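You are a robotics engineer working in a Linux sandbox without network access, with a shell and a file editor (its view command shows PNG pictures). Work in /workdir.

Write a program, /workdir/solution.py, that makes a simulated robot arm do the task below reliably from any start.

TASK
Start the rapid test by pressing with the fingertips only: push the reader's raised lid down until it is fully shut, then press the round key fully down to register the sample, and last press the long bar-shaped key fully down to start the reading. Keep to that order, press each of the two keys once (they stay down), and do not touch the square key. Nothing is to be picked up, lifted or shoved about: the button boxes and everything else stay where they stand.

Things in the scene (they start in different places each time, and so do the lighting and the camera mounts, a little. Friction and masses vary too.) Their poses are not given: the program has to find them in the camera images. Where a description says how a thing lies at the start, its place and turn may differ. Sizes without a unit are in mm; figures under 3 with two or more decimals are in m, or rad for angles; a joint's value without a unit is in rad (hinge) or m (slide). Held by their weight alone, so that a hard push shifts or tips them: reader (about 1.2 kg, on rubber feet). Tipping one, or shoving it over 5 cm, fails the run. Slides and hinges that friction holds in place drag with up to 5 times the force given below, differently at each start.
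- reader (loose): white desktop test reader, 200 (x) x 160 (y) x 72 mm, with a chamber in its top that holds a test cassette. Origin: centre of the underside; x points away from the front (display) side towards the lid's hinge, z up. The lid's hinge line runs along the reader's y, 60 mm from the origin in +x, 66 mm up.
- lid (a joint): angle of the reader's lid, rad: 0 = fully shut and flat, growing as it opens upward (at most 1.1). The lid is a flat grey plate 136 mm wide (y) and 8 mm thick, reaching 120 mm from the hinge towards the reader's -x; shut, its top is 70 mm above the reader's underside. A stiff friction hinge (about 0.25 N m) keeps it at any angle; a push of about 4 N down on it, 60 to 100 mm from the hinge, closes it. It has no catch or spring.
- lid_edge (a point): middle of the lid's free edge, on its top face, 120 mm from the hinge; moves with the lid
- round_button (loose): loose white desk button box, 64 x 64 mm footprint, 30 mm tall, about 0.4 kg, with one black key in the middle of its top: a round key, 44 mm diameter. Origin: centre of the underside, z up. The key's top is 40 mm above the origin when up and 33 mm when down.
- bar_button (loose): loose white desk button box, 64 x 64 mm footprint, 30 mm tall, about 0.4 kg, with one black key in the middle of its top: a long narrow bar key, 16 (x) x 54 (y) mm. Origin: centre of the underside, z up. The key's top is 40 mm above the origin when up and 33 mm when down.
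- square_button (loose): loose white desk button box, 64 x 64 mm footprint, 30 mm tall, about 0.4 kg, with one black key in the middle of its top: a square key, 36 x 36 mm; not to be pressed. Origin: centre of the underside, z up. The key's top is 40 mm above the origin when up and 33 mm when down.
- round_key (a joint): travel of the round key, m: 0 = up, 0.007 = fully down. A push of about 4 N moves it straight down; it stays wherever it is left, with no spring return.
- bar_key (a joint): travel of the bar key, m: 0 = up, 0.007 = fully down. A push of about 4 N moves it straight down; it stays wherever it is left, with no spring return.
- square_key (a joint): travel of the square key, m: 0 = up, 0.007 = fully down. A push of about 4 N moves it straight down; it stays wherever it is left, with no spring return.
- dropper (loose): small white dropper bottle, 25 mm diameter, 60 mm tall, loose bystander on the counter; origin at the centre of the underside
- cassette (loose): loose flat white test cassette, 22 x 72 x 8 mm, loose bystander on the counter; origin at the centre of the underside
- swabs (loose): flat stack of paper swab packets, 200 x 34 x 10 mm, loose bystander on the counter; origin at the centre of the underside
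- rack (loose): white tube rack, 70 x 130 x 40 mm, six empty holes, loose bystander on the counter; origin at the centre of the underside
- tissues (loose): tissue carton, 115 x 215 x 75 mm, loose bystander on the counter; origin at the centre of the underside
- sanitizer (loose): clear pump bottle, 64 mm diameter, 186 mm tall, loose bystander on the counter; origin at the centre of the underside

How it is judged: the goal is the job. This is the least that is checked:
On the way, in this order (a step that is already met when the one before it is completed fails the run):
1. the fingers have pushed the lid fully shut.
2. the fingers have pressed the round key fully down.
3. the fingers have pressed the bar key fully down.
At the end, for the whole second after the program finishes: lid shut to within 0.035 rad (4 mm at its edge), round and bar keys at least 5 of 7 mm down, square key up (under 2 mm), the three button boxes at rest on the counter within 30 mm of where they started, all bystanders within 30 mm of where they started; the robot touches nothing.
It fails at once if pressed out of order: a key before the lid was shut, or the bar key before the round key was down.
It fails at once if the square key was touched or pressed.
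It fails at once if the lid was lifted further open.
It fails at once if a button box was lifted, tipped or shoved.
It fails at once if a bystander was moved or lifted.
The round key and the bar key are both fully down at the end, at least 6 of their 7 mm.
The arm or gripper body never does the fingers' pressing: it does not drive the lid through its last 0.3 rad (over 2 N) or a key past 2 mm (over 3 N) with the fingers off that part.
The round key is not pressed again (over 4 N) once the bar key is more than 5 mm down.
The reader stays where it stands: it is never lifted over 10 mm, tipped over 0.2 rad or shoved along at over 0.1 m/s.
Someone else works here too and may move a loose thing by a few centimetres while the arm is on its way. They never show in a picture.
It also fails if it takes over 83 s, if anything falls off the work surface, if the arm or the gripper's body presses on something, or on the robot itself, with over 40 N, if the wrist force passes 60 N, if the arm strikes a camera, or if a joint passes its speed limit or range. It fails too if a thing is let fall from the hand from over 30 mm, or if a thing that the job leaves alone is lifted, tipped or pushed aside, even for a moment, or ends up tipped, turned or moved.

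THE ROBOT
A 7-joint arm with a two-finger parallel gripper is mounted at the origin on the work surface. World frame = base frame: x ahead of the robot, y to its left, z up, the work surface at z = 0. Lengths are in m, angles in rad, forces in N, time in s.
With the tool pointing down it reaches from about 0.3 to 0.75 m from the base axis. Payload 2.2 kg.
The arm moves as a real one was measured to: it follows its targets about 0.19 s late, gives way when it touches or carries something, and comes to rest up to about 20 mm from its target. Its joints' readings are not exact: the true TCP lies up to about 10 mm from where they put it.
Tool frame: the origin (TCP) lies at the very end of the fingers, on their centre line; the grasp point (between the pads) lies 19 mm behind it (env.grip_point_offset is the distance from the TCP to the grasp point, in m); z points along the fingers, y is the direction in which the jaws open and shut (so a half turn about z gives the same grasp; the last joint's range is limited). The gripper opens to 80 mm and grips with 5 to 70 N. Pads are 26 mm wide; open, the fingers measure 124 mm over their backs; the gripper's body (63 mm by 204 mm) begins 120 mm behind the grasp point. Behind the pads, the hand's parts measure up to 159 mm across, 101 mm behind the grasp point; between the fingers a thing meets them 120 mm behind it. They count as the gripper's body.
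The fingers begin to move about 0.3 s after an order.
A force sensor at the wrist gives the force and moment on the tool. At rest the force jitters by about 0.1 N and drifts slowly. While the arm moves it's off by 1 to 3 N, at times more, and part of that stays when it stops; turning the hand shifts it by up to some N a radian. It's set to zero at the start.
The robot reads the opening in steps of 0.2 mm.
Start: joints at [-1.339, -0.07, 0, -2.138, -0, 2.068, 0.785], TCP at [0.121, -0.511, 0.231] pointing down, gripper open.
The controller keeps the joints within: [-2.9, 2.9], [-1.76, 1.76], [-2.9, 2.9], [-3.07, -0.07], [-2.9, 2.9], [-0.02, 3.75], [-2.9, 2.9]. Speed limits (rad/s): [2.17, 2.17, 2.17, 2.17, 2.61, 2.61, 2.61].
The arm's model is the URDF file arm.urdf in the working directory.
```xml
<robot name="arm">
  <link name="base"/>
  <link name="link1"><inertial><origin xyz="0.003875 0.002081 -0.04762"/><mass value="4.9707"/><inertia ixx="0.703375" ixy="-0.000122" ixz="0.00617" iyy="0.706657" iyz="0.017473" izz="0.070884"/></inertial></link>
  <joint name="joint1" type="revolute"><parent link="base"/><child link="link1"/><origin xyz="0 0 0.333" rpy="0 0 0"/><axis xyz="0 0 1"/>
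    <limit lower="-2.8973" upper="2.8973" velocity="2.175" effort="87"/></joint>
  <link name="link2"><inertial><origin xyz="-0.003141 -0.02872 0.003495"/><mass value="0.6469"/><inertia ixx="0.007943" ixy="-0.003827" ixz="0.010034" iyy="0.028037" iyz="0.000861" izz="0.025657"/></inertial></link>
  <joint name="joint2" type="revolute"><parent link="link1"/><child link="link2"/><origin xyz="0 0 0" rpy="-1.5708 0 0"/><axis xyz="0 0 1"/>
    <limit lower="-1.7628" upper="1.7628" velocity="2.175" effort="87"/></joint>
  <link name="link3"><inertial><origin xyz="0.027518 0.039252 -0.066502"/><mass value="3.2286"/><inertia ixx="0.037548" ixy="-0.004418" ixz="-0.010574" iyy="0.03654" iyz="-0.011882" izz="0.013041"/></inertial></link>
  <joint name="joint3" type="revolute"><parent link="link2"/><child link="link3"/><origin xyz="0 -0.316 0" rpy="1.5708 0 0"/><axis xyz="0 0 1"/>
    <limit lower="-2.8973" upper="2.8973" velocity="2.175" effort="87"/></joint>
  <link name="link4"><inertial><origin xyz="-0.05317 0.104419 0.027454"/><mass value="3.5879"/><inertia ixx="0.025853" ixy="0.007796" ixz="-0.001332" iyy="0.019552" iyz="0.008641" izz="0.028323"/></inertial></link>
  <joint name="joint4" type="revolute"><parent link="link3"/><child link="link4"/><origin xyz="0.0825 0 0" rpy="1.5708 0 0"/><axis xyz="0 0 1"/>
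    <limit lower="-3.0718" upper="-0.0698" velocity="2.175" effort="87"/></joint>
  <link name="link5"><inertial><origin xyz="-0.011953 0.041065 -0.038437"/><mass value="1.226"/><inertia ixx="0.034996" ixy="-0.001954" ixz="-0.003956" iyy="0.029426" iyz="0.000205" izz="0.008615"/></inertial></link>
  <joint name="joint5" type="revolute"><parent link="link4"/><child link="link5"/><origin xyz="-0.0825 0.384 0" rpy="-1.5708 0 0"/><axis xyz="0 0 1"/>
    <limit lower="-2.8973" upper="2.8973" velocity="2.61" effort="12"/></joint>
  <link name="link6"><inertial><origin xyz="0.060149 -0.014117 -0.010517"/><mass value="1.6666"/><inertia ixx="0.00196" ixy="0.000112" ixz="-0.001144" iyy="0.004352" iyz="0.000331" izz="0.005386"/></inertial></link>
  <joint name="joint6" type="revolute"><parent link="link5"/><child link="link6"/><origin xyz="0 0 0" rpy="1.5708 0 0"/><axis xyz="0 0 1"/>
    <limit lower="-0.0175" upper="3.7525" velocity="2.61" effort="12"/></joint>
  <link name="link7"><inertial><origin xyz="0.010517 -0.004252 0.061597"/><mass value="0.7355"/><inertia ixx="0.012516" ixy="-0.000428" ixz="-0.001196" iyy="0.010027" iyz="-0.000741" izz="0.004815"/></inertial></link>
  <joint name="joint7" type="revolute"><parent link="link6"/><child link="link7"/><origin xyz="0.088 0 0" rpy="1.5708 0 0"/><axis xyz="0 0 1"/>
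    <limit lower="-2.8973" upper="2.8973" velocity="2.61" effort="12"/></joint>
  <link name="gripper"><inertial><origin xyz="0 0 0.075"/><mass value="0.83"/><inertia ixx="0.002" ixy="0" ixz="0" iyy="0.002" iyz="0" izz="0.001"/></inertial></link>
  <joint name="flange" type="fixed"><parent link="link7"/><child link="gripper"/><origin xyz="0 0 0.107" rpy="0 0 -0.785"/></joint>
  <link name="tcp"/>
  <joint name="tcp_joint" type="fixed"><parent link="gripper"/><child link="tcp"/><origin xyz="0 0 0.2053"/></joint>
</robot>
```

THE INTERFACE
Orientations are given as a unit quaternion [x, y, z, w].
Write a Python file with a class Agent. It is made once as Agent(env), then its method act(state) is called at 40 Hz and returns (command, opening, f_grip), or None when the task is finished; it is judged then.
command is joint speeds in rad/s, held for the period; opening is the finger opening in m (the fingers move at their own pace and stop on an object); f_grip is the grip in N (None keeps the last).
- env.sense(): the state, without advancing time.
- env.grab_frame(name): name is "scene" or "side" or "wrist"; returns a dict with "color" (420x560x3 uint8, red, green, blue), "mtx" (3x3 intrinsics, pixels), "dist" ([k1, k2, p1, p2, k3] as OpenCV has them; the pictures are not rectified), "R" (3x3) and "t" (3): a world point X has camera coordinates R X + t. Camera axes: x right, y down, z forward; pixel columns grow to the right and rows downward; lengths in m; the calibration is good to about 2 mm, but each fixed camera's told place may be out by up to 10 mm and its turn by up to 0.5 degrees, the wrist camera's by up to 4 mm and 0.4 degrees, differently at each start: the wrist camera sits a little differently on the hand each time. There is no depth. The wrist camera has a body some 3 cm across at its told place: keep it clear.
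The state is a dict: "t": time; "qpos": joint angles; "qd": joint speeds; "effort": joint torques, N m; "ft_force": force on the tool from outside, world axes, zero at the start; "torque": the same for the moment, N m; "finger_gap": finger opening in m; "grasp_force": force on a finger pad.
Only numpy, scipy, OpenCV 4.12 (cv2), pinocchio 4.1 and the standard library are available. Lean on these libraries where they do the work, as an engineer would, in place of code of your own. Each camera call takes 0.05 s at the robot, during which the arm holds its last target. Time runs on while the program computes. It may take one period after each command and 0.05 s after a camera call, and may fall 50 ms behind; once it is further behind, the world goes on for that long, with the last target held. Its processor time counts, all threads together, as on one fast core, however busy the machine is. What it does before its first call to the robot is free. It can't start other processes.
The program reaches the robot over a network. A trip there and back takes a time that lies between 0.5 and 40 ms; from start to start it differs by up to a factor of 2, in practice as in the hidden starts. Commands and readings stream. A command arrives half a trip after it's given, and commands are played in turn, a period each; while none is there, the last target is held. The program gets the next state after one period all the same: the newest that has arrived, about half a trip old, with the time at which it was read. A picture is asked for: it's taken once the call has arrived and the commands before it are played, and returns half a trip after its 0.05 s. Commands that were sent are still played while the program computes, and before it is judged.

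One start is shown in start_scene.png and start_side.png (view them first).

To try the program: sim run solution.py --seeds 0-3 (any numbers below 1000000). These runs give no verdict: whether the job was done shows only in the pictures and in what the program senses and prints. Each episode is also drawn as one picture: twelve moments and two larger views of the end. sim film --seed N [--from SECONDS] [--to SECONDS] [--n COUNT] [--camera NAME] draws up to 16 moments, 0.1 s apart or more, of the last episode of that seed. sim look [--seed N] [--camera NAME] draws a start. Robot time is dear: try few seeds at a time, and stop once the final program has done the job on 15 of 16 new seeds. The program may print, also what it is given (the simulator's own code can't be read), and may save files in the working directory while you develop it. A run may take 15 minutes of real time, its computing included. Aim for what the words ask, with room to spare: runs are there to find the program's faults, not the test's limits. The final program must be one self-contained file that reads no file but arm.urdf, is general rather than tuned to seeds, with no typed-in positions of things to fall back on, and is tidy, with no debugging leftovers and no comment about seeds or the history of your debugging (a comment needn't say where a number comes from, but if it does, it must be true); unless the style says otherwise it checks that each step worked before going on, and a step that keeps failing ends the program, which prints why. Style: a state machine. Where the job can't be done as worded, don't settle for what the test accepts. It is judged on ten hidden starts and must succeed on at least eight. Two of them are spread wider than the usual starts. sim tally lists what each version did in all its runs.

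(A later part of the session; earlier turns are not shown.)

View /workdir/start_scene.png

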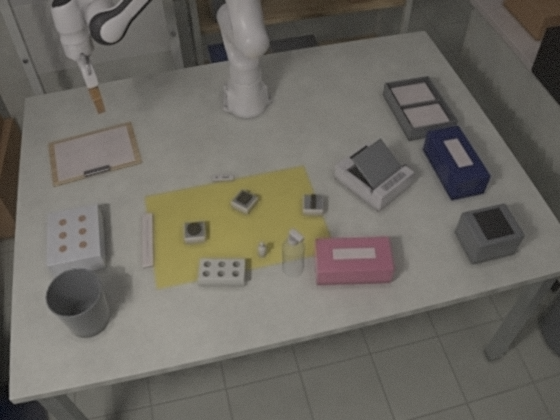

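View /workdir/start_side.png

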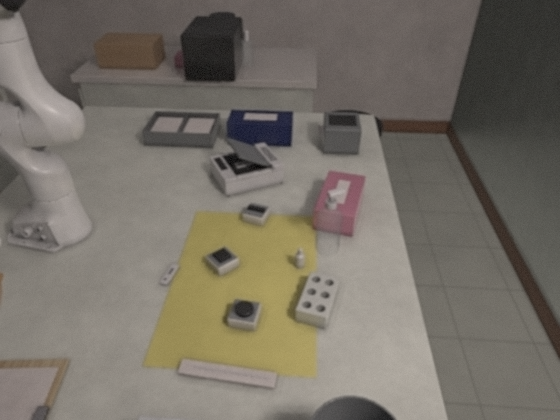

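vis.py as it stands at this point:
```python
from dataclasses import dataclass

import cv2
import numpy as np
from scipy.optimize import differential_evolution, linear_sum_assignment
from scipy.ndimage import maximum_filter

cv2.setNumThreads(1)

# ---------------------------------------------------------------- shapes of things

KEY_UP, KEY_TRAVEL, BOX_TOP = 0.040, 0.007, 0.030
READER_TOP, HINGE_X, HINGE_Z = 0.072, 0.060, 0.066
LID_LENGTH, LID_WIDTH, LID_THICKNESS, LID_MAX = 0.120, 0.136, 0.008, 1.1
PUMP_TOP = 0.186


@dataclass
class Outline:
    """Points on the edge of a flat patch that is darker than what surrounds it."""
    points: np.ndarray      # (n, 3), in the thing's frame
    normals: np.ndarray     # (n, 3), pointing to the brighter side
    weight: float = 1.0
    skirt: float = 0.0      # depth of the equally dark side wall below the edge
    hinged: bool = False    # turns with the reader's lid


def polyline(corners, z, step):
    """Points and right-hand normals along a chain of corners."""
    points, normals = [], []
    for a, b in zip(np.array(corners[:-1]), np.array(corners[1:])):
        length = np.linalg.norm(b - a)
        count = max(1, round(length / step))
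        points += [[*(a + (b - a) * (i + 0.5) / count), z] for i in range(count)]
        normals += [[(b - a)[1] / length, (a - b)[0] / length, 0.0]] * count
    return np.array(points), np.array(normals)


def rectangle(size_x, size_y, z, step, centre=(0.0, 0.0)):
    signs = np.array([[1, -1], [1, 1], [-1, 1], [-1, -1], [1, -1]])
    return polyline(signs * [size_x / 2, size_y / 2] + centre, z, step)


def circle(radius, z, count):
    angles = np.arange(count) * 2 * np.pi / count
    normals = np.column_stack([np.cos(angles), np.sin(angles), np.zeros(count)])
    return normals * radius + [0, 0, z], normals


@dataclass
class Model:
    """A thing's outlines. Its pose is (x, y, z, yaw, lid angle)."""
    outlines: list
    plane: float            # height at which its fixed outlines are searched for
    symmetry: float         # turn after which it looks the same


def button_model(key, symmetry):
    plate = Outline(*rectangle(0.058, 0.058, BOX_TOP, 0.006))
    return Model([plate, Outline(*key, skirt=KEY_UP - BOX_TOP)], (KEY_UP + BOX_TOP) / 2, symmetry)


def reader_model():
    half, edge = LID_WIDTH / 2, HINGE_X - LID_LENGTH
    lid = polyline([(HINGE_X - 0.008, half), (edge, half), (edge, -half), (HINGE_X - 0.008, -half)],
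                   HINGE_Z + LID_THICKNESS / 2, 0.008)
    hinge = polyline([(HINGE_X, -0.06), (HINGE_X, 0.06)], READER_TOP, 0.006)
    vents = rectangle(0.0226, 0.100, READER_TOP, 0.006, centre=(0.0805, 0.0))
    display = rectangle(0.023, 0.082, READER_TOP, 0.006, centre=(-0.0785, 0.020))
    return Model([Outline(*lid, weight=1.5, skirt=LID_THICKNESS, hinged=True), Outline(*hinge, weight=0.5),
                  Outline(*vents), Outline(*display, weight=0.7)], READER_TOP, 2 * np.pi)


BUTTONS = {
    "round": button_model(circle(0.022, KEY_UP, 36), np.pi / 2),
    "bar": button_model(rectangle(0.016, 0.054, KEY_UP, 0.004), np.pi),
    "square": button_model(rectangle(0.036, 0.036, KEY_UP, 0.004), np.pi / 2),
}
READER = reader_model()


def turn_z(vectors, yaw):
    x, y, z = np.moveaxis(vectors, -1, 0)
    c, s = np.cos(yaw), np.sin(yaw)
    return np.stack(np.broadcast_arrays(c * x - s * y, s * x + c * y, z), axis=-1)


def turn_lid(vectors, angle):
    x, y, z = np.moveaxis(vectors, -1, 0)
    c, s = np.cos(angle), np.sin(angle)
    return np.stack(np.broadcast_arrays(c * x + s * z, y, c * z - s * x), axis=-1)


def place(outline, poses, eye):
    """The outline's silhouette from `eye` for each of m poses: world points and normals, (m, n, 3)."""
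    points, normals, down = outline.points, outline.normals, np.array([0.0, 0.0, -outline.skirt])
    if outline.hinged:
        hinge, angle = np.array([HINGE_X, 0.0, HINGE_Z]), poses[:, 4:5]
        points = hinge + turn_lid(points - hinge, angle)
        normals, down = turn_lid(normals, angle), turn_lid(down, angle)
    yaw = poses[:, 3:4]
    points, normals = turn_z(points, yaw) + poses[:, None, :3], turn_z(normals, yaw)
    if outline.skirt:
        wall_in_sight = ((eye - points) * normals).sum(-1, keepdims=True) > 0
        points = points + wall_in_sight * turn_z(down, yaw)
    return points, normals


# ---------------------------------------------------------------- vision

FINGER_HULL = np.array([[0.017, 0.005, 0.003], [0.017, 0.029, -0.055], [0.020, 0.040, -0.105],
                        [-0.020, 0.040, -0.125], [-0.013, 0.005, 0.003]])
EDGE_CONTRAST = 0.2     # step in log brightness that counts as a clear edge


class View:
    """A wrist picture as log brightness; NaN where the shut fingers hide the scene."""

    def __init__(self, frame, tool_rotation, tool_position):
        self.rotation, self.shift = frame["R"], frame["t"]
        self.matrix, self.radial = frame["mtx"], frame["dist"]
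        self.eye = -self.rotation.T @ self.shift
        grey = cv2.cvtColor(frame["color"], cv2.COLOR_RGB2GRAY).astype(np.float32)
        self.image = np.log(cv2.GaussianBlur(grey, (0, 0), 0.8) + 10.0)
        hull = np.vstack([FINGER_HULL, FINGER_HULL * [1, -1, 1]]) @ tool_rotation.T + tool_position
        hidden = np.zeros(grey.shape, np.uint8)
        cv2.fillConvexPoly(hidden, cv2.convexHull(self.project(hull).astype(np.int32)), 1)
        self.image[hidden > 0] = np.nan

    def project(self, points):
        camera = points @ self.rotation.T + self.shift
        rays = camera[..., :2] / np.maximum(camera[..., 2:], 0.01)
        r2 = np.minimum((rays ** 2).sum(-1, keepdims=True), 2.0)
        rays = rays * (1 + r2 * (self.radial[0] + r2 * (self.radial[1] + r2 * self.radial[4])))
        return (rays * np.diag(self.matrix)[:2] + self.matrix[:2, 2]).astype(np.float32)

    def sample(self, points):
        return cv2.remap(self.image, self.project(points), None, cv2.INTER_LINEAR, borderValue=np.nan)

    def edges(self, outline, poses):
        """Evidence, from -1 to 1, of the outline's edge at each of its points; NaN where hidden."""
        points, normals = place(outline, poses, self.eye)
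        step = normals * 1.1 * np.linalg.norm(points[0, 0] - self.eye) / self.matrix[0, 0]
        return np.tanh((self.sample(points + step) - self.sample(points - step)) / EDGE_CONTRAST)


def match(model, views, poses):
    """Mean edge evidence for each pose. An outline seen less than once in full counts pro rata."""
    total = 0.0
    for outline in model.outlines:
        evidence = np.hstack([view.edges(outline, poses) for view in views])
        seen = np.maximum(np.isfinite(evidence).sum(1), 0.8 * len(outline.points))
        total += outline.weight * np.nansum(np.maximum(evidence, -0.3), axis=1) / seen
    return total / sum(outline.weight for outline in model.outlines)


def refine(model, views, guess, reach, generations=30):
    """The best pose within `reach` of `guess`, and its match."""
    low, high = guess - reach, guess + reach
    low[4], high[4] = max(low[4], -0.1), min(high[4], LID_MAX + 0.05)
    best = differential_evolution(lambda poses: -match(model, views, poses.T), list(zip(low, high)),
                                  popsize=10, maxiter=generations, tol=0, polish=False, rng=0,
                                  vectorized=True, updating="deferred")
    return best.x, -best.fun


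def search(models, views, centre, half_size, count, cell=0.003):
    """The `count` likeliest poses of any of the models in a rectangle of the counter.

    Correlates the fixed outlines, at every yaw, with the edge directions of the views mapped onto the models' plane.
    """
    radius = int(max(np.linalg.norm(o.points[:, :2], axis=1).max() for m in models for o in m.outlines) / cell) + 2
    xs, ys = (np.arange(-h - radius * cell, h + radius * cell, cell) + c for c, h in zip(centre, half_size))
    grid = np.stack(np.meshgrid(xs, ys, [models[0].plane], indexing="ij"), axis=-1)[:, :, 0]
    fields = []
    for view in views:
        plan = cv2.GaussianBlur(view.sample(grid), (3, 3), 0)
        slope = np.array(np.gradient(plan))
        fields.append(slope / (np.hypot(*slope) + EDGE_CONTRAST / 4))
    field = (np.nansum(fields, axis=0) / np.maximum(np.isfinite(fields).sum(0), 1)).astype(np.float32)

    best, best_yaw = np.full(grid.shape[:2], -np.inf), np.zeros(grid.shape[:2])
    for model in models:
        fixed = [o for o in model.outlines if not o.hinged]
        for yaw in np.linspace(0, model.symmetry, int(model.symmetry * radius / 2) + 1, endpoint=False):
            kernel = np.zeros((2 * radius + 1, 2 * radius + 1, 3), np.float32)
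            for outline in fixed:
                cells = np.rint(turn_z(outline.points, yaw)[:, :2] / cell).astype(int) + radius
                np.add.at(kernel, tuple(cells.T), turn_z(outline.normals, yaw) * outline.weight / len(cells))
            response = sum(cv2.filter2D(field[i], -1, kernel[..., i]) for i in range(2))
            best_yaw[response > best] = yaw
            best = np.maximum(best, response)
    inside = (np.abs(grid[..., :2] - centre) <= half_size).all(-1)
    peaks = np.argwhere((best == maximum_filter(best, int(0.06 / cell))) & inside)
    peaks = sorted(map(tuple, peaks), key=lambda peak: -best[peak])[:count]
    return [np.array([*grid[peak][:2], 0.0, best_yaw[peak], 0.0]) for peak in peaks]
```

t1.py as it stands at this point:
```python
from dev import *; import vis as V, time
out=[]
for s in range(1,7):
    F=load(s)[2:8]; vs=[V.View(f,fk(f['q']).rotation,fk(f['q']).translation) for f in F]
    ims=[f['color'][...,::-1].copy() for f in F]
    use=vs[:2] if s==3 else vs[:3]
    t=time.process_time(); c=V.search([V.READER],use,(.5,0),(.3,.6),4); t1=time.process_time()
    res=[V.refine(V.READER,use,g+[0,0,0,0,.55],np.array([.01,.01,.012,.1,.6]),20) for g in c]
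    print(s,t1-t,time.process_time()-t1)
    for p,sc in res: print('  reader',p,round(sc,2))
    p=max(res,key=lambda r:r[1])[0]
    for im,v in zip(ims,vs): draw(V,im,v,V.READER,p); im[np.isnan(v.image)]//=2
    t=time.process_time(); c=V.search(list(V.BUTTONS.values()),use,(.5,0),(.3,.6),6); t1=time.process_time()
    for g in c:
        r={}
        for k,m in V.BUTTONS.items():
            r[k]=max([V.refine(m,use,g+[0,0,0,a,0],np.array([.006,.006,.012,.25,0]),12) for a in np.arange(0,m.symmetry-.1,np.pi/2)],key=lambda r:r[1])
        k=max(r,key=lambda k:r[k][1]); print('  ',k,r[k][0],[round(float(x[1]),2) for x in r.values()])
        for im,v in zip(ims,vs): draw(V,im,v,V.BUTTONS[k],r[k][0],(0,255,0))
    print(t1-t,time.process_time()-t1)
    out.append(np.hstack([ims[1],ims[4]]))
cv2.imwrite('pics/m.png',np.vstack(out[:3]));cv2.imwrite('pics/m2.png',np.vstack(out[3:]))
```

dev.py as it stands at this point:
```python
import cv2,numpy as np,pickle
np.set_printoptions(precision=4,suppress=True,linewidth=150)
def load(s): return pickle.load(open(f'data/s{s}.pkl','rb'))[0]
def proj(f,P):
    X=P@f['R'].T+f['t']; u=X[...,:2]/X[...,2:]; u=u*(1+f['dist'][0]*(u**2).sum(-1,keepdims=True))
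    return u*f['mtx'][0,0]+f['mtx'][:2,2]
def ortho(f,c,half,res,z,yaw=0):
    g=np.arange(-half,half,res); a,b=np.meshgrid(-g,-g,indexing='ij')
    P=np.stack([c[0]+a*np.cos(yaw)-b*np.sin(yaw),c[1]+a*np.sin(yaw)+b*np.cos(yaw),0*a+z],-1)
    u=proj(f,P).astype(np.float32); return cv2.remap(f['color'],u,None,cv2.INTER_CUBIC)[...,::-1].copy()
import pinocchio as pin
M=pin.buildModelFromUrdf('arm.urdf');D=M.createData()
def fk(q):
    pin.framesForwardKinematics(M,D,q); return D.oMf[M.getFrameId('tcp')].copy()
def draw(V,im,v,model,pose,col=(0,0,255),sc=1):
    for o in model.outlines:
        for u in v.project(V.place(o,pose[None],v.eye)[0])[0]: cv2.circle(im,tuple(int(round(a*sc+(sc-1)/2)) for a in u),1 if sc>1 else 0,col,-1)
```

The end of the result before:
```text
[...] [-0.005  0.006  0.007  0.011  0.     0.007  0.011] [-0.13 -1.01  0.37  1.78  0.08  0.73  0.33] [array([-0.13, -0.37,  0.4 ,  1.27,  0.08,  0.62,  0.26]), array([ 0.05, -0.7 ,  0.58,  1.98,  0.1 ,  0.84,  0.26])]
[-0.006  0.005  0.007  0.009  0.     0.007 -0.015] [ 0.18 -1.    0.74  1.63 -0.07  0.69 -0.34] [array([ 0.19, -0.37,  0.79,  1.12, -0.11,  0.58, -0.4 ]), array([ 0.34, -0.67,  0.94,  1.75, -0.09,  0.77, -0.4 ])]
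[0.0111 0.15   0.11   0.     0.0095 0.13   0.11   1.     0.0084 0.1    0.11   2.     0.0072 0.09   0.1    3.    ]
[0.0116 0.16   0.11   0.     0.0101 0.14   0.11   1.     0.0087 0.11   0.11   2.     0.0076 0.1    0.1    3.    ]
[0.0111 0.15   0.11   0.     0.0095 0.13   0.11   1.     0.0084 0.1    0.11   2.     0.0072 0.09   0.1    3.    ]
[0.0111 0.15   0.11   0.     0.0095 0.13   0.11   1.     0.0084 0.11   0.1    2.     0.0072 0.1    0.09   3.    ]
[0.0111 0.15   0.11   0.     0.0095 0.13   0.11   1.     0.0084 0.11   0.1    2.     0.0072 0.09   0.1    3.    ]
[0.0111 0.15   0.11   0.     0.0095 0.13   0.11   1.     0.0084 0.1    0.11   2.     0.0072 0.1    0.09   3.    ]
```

```bash
cd /workdir; python3 -c "
from dev import *
rows=[]
for k in (3,5):
  for z,in ((.186,),(0,)):
    rows.append(np.hstack([ortho(load(s)[k],(.78,-.07),.09,.00065,z) for s in range(7,13)]))
cv2.imwrite('pics/m.png',np.vstack(rows))
"
```

View /workdir/pics/m.png

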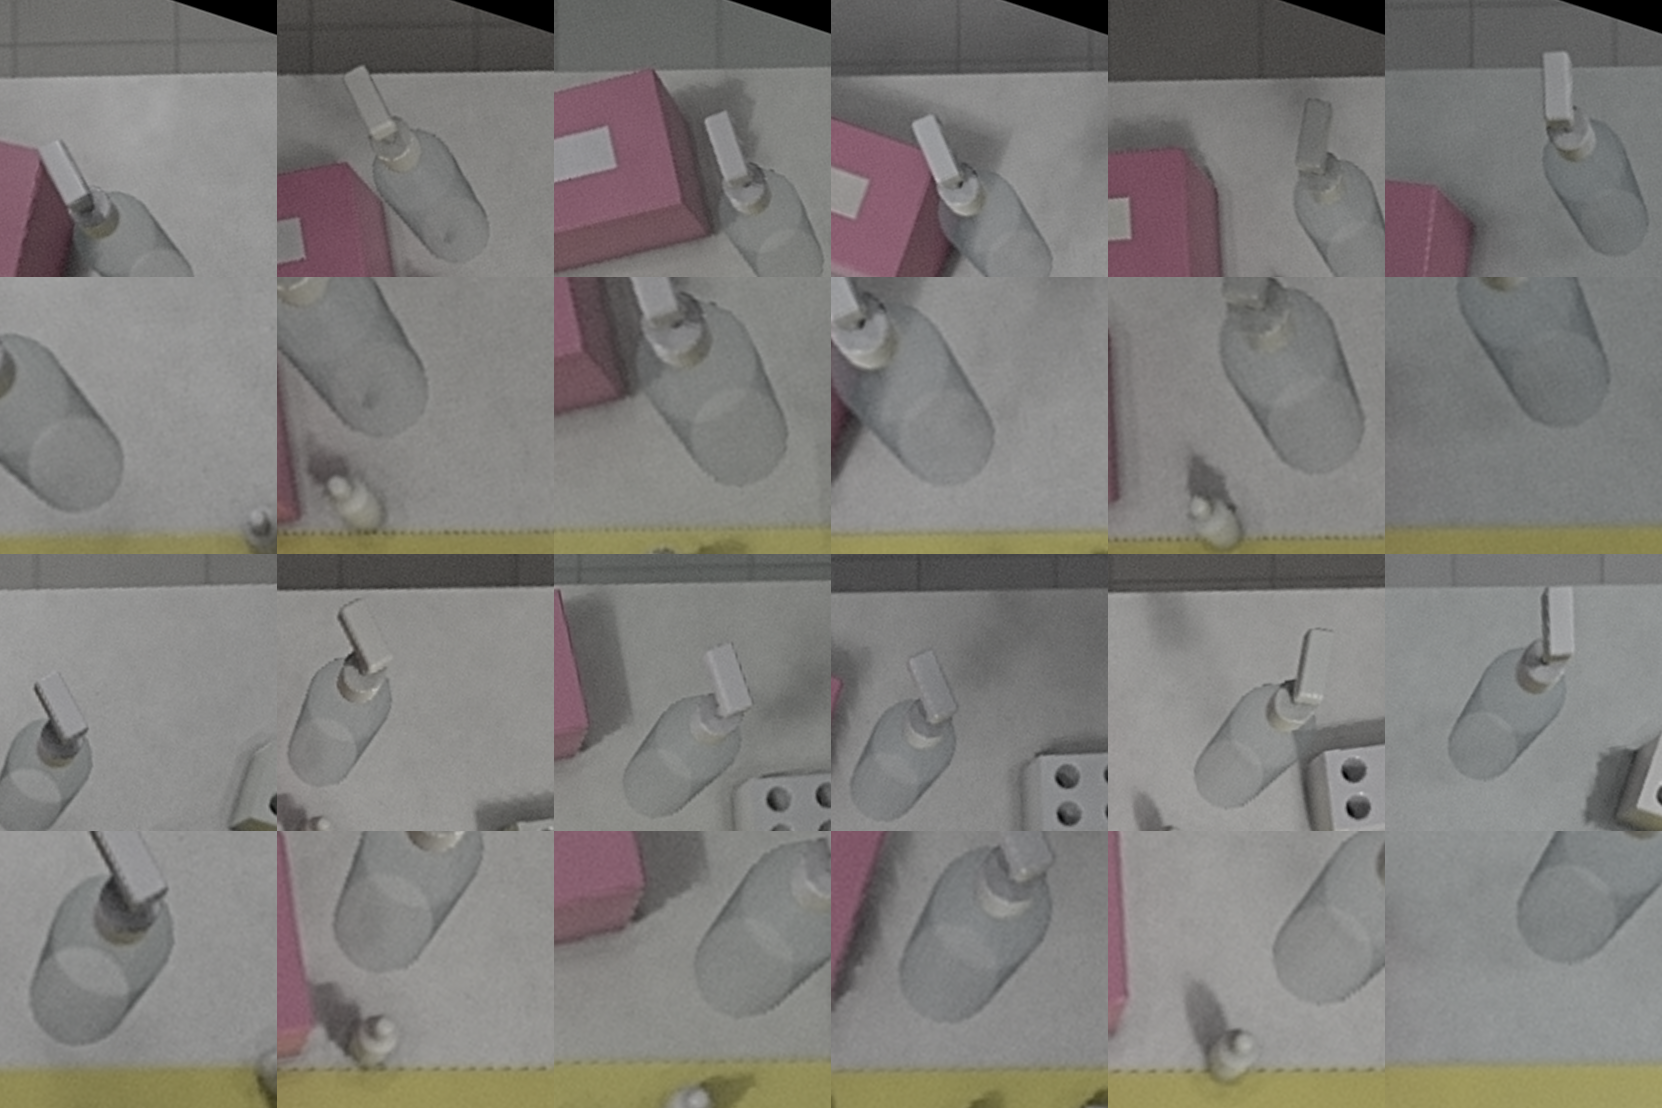

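```bash
cd /workdir; cat > vis.py <<'E'
# ---------------------------------------------------------------- shapes of things

KEY_UP, KEY_TRAVEL, BOX_TOP = 0.040, 0.007, 0.030
READER_TOP, LID_TOP, HINGE = 0.072, 0.070, np.array([0.060, 0.0, 0.066])
LID_LENGTH, LID_WIDTH, LID_THICKNESS, LID_MAX = 0.120, 0.136, 0.008, 1.1
BOTTLE_RADIUS, BOTTLE_SHOULDER = 0.032, 0.125


class Outline:
    """Points along a chain of corners that has a darker patch on its left, seen from above."""

    def __init__(self, corners, step, weight=1.0, skirt=0.0, hinged=False):
        self.weight = weight
        self.skirt = skirt      # depth of the equally dark side wall below the edge
        self.hinged = hinged    # turns with the reader's lid
        points, tangents = [], []
        for a, b in pairwise(np.array(corners)):
            length = np.linalg.norm(b - a)
            count = max(1, round(length / step))
            points += [a + (b - a) * (i + 0.5) / count for i in range(count)]
            tangents += [(b - a) / length] * count
        self.points, self.tangents = np.array(points), np.array(tangents)

    def place(self, poses, eye):
        """The silhouette seen from `eye` for each of m poses: world points and tangents, (m, n, 3)."""
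        points, tangents, down = self.points, self.tangents, np.array([0.0, 0.0, -self.skirt])
        if self.hinged:
            angle = poses[:, 4:5]
            points = HINGE + turn_lid(points - HINGE, angle)
            tangents, down = turn_lid(tangents, angle), turn_lid(down, angle)
        yaw = poses[:, 3:4]
        points, tangents = turn_z(points, yaw) + poses[:, None, :3], turn_z(tangents, yaw)
        if self.skirt:
            down = turn_z(down, yaw)
            wall_in_sight = ((eye - points) * np.cross(down, tangents)).sum(-1, keepdims=True) > 0
            points = points + wall_in_sight * down
        return points, tangents


@dataclass
class Model:
    """A thing's outlines. Its pose is (x, y, z, yaw, lid angle)."""
    outlines: list
    plane: float            # height at which its fixed outlines are searched for
    symmetry: float         # turn after which it looks the same


def turn_z(vectors, yaw):
    x, y, z = np.moveaxis(vectors, -1, 0)
    c, s = np.cos(yaw), np.sin(yaw)
    return np.stack(np.broadcast_arrays(c * x - s * y, s * x + c * y, z), axis=-1)


def turn_lid(vectors, angle):
    x, y, z = np.moveaxis(vectors, -1, 0)
    c, s = np.cos(angle), np.sin(angle)
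    return np.stack(np.broadcast_arrays(c * x + s * z, y, c * z - s * x), axis=-1)


def rectangle(size_x, size_y, z, x=0.0, y=0.0):
    return [(x + i * size_x / 2, y + j * size_y / 2, z) for i, j in ((1, 1), (-1, 1), (-1, -1), (1, -1), (1, 1))]


def arc(radius, z, start, stop, count):
    return [(radius * np.cos(a), radius * np.sin(a), z) for a in np.linspace(start, stop, count + 1)]


def button_model(key_corners, symmetry):
    plate = Outline(rectangle(0.058, 0.058, BOX_TOP), 0.006)
    key = Outline(key_corners, 0.004, skirt=KEY_UP - BOX_TOP)
    return Model([plate, key], (KEY_UP + BOX_TOP) / 2, symmetry)


def reader_model():
    lid = rectangle(LID_LENGTH, LID_WIDTH, LID_TOP, x=HINGE[0] - LID_LENGTH / 2)[:4]
    hinge = [(HINGE[0], -0.06, READER_TOP), (HINGE[0], 0.06, READER_TOP)]
    vents = rectangle(0.0226, 0.100, READER_TOP, x=0.0805)
    display = rectangle(0.023, 0.082, READER_TOP, x=-0.0785, y=0.020)
    return Model([Outline(lid, 0.008, weight=2.0, skirt=LID_THICKNESS, hinged=True), Outline(hinge, 0.006, weight=0.5),
                  Outline(vents, 0.006), Outline(display, 0.006, weight=0.7)], READER_TOP, 2 * np.pi)


def bottle_outline():
    """The silhouette of the sanitizer's body for an eye above it on its -x side."""
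    far = arc(BOTTLE_RADIUS, BOTTLE_SHOULDER, -np.pi / 2, np.pi / 2, 8)
    near = arc(BOTTLE_RADIUS, 0.0, np.pi / 2, 3 * np.pi / 2, 12)
    return Outline(far + near + far[:1], 0.015)


BUTTONS = {
    "round": button_model(arc(0.022, KEY_UP, 0, 2 * np.pi, 36), np.pi / 2),
    "bar": button_model(rectangle(0.016, 0.054, KEY_UP), np.pi),
    "square": button_model(rectangle(0.036, 0.036, KEY_UP), np.pi / 2),
}
READER = reader_model()
BOTTLE = bottle_outline()

# ---------------------------------------------------------------- vision

FINGER_HULL = np.array([[0.017, 0.005, 0.003], [0.017, 0.029, -0.055], [0.020, 0.044, -0.105],
                        [0.010, 0.044, -0.125], [-0.013, 0.005, 0.003]])
CLEAR_EDGE, FAINT_EDGE = 0.06, 0.015    # slopes of log brightness, per pixel


class View:
    """A wrist picture as log brightness and its slope; NaN where the shut fingers hide the scene."""

    def __init__(self, frame, tool_rotation, tool_position):
        self.rotation, self.shift = frame["R"], frame["t"]
        self.matrix, self.dist = frame["mtx"], frame["dist"]
        self.eye = -self.rotation.T @ self.shift
        grey = cv2.cvtColor(frame["color"], cv2.COLOR_RGB2GRAY).astype(np.float32)
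        self.image = np.log(cv2.GaussianBlur(grey, (0, 0), 0.8) + 10.0)
        hull = np.vstack([FINGER_HULL, FINGER_HULL * [1, -1, 1]]) @ tool_rotation.T + tool_position
        hidden = np.zeros(grey.shape, np.uint8)
        cv2.fillConvexPoly(hidden, cv2.convexHull(self.project(hull).astype(np.int32)), 1)
        self.image[hidden > 0] = np.nan
        self.slope = np.dstack([cv2.Sobel(self.image, -1, *order, scale=1 / 8) for order in ((1, 0), (0, 1))])

    def project(self, points):
        """Pixels of an array of world points of any shape, with radial distortion."""
        camera = points @ self.rotation.T + self.shift
        rays = camera[..., :2] / np.maximum(camera[..., 2:], 0.01)
        r2 = np.minimum(rays[..., :1] ** 2 + rays[..., 1:] ** 2, 2.0)
        rays = rays * (1 + r2 * (self.dist[0] + r2 * (self.dist[1] + r2 * self.dist[4])))
        return (rays * np.diag(self.matrix)[:2] + self.matrix[:2, 2]).astype(np.float32)

    def edges(self, outline, poses, contrast=CLEAR_EDGE):
        """Evidence, up to 1, of the outline's edge at each of its points; NaN where hidden."""
        points, tangents = outline.place(poses, self.eye)
        pixels = self.project(points)
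        tu, tv = np.moveaxis(self.project(points + 0.002 * tangents) - pixels, -1, 0)
        su, sv = np.moveaxis(sample(self.slope, pixels), -1, 0)
        strength = np.hypot(su, sv)
        alignment = (sv * tu - su * tv) / (strength * np.hypot(tu, tv) + 1e-9)
        return np.maximum(alignment ** 3 * np.tanh(strength / contrast), -0.3)


def sample(image, pixels):
    return cv2.remap(image, pixels, None, cv2.INTER_LINEAR, borderValue=(np.nan,) * 4)


def mean_evidence(evidence, least):
    """The mean of each row, in which fewer than `least` visible points count pro rata."""
    return np.nansum(evidence, axis=1) / np.maximum(np.isfinite(evidence).sum(1), least)


def match(model, views, poses):
    """How well the views show the model at each of the poses, up to 1."""
    scores = [mean_evidence(np.hstack([view.edges(outline, poses) for view in views]), 0.7 * len(outline.points))
              for outline in model.outlines]
    return np.average(scores, axis=0, weights=[outline.weight for outline in model.outlines])


def refine(model, views, guess, reach, generations):
    """The best pose within `reach` of `guess`, and its match."""
    best = differential_evolution(lambda poses: -match(model, views, poses.T), Bounds(guess - reach, guess + reach),
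                                  x0=guess, popsize=10, maxiter=generations, tol=0, polish=False, rng=0,
                                  vectorized=True, updating="deferred")
    return best.x, -best.fun


def counter_grid(centre, half_size, z, cell):
    xs, ys = (np.arange(c - h, c + h, cell) for c, h in zip(centre, half_size))
    return np.stack(np.meshgrid(xs, ys, [z], indexing="ij"), axis=-1)[:, :, 0]


def search(models, views, centre, half_size, count, cell):
    """The `count` likeliest poses of any of the models in a rectangle of the counter.

    Correlates their fixed outlines, at every yaw, with the views' edge directions mapped onto the models' plane.
    """
    radius = int(max(np.hypot(*o.points.T[:2]).max() for m in models for o in m.outlines) / cell) + 2
    grid = counter_grid(centre, np.add(half_size, radius * cell), models[0].plane, cell)
    fields = []
    for view in views:
        slope = np.array(np.gradient(cv2.GaussianBlur(sample(view.image, view.project(grid)), (3, 3), 0)))
        fields.append(slope / (np.hypot(*slope) + CLEAR_EDGE))
    field = (np.nansum(fields, axis=0) / np.maximum(np.isfinite(fields).sum(0), 1)).astype(np.float32)

    best, best_yaw = np.full(grid.shape[:2], -np.inf), np.zeros(grid.shape[:2])
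    for model in models:
        for yaw in np.linspace(0, model.symmetry, int(model.symmetry * radius / 2) + 1, endpoint=False):
            kernel = np.zeros((2 * radius + 1, 2 * radius + 1, 3), np.float32)
            for outline in model.outlines:
                if not outline.hinged:
                    cells = np.rint(turn_z(outline.points, yaw)[:, :2] / cell).astype(int) + radius
                    normals = turn_z(outline.tangents, yaw - np.pi / 2)
                    np.add.at(kernel, tuple(cells.T), normals * outline.weight / len(cells))
            response = sum(cv2.filter2D(field[i], -1, kernel[..., i]) for i in range(2))
            best_yaw[response > best] = yaw
            best = np.maximum(best, response)
    inside = (np.abs(grid[..., :2] - centre) <= half_size).all(-1)
    peaks = np.argwhere((best == maximum_filter(best, int(0.06 / cell))) & inside)
    peaks = sorted(map(tuple, peaks), key=lambda peak: -best[peak])[:count]
    return [np.array([*grid[peak][:2], 0.0, best_yaw[peak], 0.0]) for peak in peaks]


def find_reader(views, centre, half_size, count):
    """The reader's pose and match."""
    fits = []
    for guess in search([READER], views, centre, half_size, count, cell=0.004):
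        poses = guess + np.outer(np.linspace(0, LID_MAX, 45), [0, 0, 0, 0, 1])
        guess = poses[np.argmax(match(READER, views, poses))]
        fits.append(refine(READER, views, guess, np.array([0.008, 0.008, 0.012, 0.08, 0.2]), 12))
    if not fits:
        return None, 0.0
    guess = max(fits, key=lambda fit: fit[1])[0]
    return refine(READER, views, guess, np.array([0.005, 0.005, 0.008, 0.04, 0.12]), 25)


def fit_buttons(views, guess):
    """Each kind of button fitted near `guess`, as {kind: (pose, match)}."""
    reach = np.array([0.005, 0.005, 0.012, 0.25, 0.0])
    return {kind: max((refine(model, views, guess + [0, 0, 0, turn, 0], reach, 12)
                       for turn in np.arange(0, model.symmetry - 0.1, np.pi / 2)), key=lambda fit: fit[1])
            for kind, model in BUTTONS.items()}


def find_bottle(views, centre, half_size):
    """The sanitizer's likeliest place in a rectangle of the counter, and its match."""
    places = counter_grid(centre, half_size, 0.0, 0.004).reshape(-1, 3)
    evidence = []
    for view in views:
        away = places - view.eye
        evidence.append(view.edges(BOTTLE, np.column_stack([places, np.arctan2(away[:, 1], away[:, 0])]), FAINT_EDGE))
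    scores = mean_evidence(np.hstack(evidence), 1.5 * len(BOTTLE.points))
    return places[np.argmax(scores), :2], scores.max()
E
cat > head.py <<'E'
from collections import deque
from dataclasses import dataclass
from enum import Enum, auto
from itertools import pairwise

import cv2
import numpy as np
import pinocchio as pin
from scipy.ndimage import maximum_filter
from scipy.optimize import Bounds, differential_evolution, linear_sum_assignment

cv2.setNumThreads(1)

E
cat head.py vis.py > V.py; sed -i 's/V.place(o,pose\[None\],v.eye)/o.place(pose[None],v.eye)/' dev.py
cat > t1.py <<'E'
from dev import *; import V, time
out=[]
for s in range(7,13):
    F=load(s)[2:8]; vs=[V.View(f,fk(f['q']).rotation,fk(f['q']).translation) for f in F]
    ims=[f['color'][...,::-1].copy() for f in F]
    use=vs[:5]
    t=time.process_time(); c=V.search([V.READER],use,(.52,0),(.28,.6),4,.004); t1=time.process_time()
    print(s,t1-t,np.array(c)[:,[0,1,3]].ravel())
    p,sc=V.find_reader(use,(.52,0),(.28,.6),4); print('  reader',p,sc,time.process_time()-t1)
    for im,v in zip(ims,vs): draw(V,im,v,V.READER,p); im[np.isnan(v.image)]//=2
    t=time.process_time(); c=V.search(list(V.BUTTONS.values()),use,(.52,0),(.28,.6),6,.003); t1=time.process_time()
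    for g in c:
        r=V.fit_buttons(use,g)
        k=max(r,key=lambda k:r[k][1]); print('  ',k,r[k][0],[round(float(x[1]),2) for x in r.values()])
        for im,v in zip(ims,vs): draw(V,im,v,V.BUTTONS[k],r[k][0],(0,255,0))
    print(t1-t,time.process_time()-t1); t=time.process_time()
    print('  bottle',V.find_bottle(use,(.68,-.05),(.16,.16)),time.process_time()-t,[V.find_bottle(use,c,(.16,.16))[1] for c in ((.5,-.3),(.5,0),(.6,-.35),(.62,.2))])
    out.append(np.hstack([ims[2],ims[3],ims[5]]))
cv2.imwrite('pics/m.png',np.vstack(out[:3]));cv2.imwrite('pics/m2.png',np.vstack(out[3:]))
E
OMP_NUM_THREADS=1 python3 t1.py
```

View /workdir/pics/m2.png

```text
7 0.823295389 [0.588  0.296  2.9988 0.404  0.548  3.1416 0.272  0.552  4.7124 0.688  0.512  0.0714]
  reader [ 0.5909  0.2927  0.0028  3.1009 -0.1693] 0.42957999537153313 1.832739162
   bar [0.5899 0.497  0.0044 1.5723 0.    ] [0.23, 0.42, 0.26]
   bar [ 0.3489  0.5996  0.0034 -0.0063  0.    ] [0.25, 0.47, 0.25]
   bar [ 0.3476  0.5466 -0.0105  3.1956  0.    ] [0.26, 0.44, 0.29]
   round [ 0.4929 -0.2172  0.0084  0.102   0.    ] [0.38, 0.26, 0.31]
   square [ 0.6105 -0.0841  0.0026  1.4834  0.    ] [0.42, 0.3, 0.46]
   bar [ 0.4961 -0.3654  0.0004  0.2979  0.    ] [0.3, 0.4, 0.3]
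0.4400637449999998 1.9678923619999997
  bottle (array([ 0.608, -0.094]), np.float64(0.40957948583117604)) 0.2847552769999995 [np.float64(0.4181270314686334), np.float64(0.4034797266909951), np.float64(0.3944685520269932), np.float64(0.35676060300884826)]
8 0.9059168129999993 [0.316  0.596  0.0714 0.28   0.58   0.     0.444  0.564  3.1416 0.408  0.56   3.1416]
  reader [0.2805 0.5839 0.0129 0.0084 0.0457] 0.4833451870554365 1.766648054000001
   round [ 0.5329 -0.2842  0.0049  0.0105  0.    ] [0.5, 0.33, 0.49]
   round [ 0.4487 -0.0546  0.0066  0.3751  0.    ] [0.45, 0.37, 0.4]
   bar [ 0.5446 -0.1317  0.0034  1.2757  0.    ] [0.28, 0.48, 0.27]
   bar [0.6137 0.5177 0.0088 3.0769 0.    ] [0.29, 0.37, 0.28]
   bar [ 0.3236  0.54   -0.0039  0.0081  0.    ] [0.21, 0.36, 0.29]
   bar [ 0.4475 -0.5611 -0.0086  1.553   0.    ] [0.24, 0.31, 0.21]
0.3746759510000004 2.10148624
  bottle (array([ 0.548, -0.11 ]), np.float64(0.38909003385312996)) 0.35008349299999963 [np.float64(0.4837364935105847), np.float64(0.3887639136830713), np.float64(0.48735115297379034), np.float64(0.3209731127764728)]
9 0.8743707289999989 [0.608  0.24   0.0714 0.268  0.564  3.0702 0.408  0.56   3.1416 0.308  0.556  0.0714]
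  reader [0.6111 0.2341 0.0169 0.1056 0.0774] 0.33884448234788717 1.6431285219999996
   round [ 0.4727 -0.433   0.0003  0.4234  0.    ] [0.53, 0.35, 0.41]
   bar [ 0.3517  0.5588 -0.0094  0.0546  0.    ] [0.2, 0.43, 0.19]
   square [ 0.6342  0.0107 -0.0066  0.5803  0.    ] [0.36, 0.32, 0.43]
   bar [0.7627 0.4543 0.0074 1.6709 0.    ] [0.24, 0.27, 0.22]
   square [ 0.3316  0.4843 -0.0085  0.0797  0.    ] [0.34, 0.31, 0.38]
   round [ 0.434  -0.1044  0.0033  0.049   0.    ] [0.23, 0.19, 0.19]
0.3500572410000018 2.378607358
  bottle (array([0.636, 0.022]), np.float64(0.35789725563742897)) 0.38023433300000065 [np.float64(0.3956668920684279), np.float64(0.3689347007057884), np.float64(0.3900287794030231), np.float64(0.2623751091234612)]
10 0.8705479400000016 [0.276  0.556  4.7124 0.312  0.56   0.0714 0.44   0.572  3.1416 0.52   0.176  2.6418]
  reader [0.5171 0.1721 0.0093 2.691  0.0341] 0.4168243090958011 2.1987954690000002
   square [ 0.4945 -0.3173  0.0074  1.3603  0.    ] [0.55, 0.43, 0.59]
   round [ 0.6456 -0.1625 -0.003   0.4205  0.    ] [0.43, 0.22, 0.3]
   round [ 0.5984  0.5167 -0.0088  1.3803  0.    ] [0.42, 0.38, 0.36]
   bar [ 0.3474  0.5368 -0.0063  3.0975  0.    ] [0.33, 0.4, 0.34]
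   bar [0.6701 0.0723 0.0026 2.3254 0.    ] [0.3, 0.4, 0.31]
   bar [ 0.4126  0.5477 -0.0071  1.5906  0.    ] [0.28, 0.36, 0.33]
0.4616764749999973 2.746312126000003
  bottle (array([ 0.772, -0.05 ]), np.float64(0.3775645939990728)) 0.19136848299999798 [np.float64(0.4322935907464278), np.float64(0.3733924564562346), np.float64(0.43296987360174005), np.float64(0.3363394486276727)]
11 0.7871062959999975 [0.588  0.124  2.2134 0.316  0.576  0.0714 0.408  0.552  3.1416 0.28   0.548  4.7124]
  reader [ 0.5853  0.1223 -0.005   2.2618  0.1937] 0.4217688330876335 1.6734756500000003
   round [ 0.4567 -0.1353  0.0032  0.8813  0.    ] [0.42, 0.31, 0.39]
   round [ 0.4599 -0.2539  0.012   0.2267  0.    ] [0.46, 0.3, 0.4]
   square [0.6052 0.5032 0.008  0.0848 0.    ] [0.33, 0.3, 0.39]
   bar [ 0.3318  0.5307  0.0117 -0.0041  0.    ] [0.16, 0.34, 0.26]
   bar [ 0.5553 -0.488   0.0032  1.3782  0.    ] [0.12, 0.21, 0.15]
   bar [ 0.5852 -0.1779 -0.002   2.4036  0.    ] [0.27, 0.35, 0.31]
0.34770623300000025 1.8509249159999968
  bottle (array([ 0.78, -0.11]), np.float64(0.3376477916588944)) 0.28783925000000465 [np.float64(0.38697022277039367), np.float64(0.40505888261867845), np.float64(0.38655461893453225), np.float64(0.25430291349237616)]
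12 0.7519715829999996 [ 0.536   0.34    0.0714  0.28    0.556   4.7124  0.624  -0.228   5.9976  0.588  -0.468   1.3566]
  reader [ 0.5343  0.3463 -0.0094  0.0737  0.0092] 0.5477937653209501 1.995210961000005
   square [ 0.5223 -0.0337  0.0048  0.2144  0.    ] [0.5, 0.4, 0.52]
   round [ 0.5671 -0.198   0.0061  0.      0.    ] [0.47, 0.33, 0.39]
   bar [ 0.5623 -0.5565 -0.0002  1.7196  0.    ] [0.36, 0.39, 0.33]
   bar [ 0.4224 -0.2058 -0.0047  2.5152  0.    ] [0.28, 0.49, 0.3]
   bar [ 0.4165 -0.5623 -0.0093  1.5942  0.    ] [0.29, 0.35, 0.31]
   bar [ 0.3284  0.5433 -0.0002  3.1234  0.    ] [0.22, 0.38, 0.27]
0.5055009209999994 2.3759278410000064
  bottle (array([ 0.808, -0.09 ]), np.float64(0.4502240135556176)) 0.42070144599999537 [np.float64(0.40237210120683836), np.float64(0.3994007110595703), np.float64(0.39265347704475306), np.float64(0.3762518484381181)]
```

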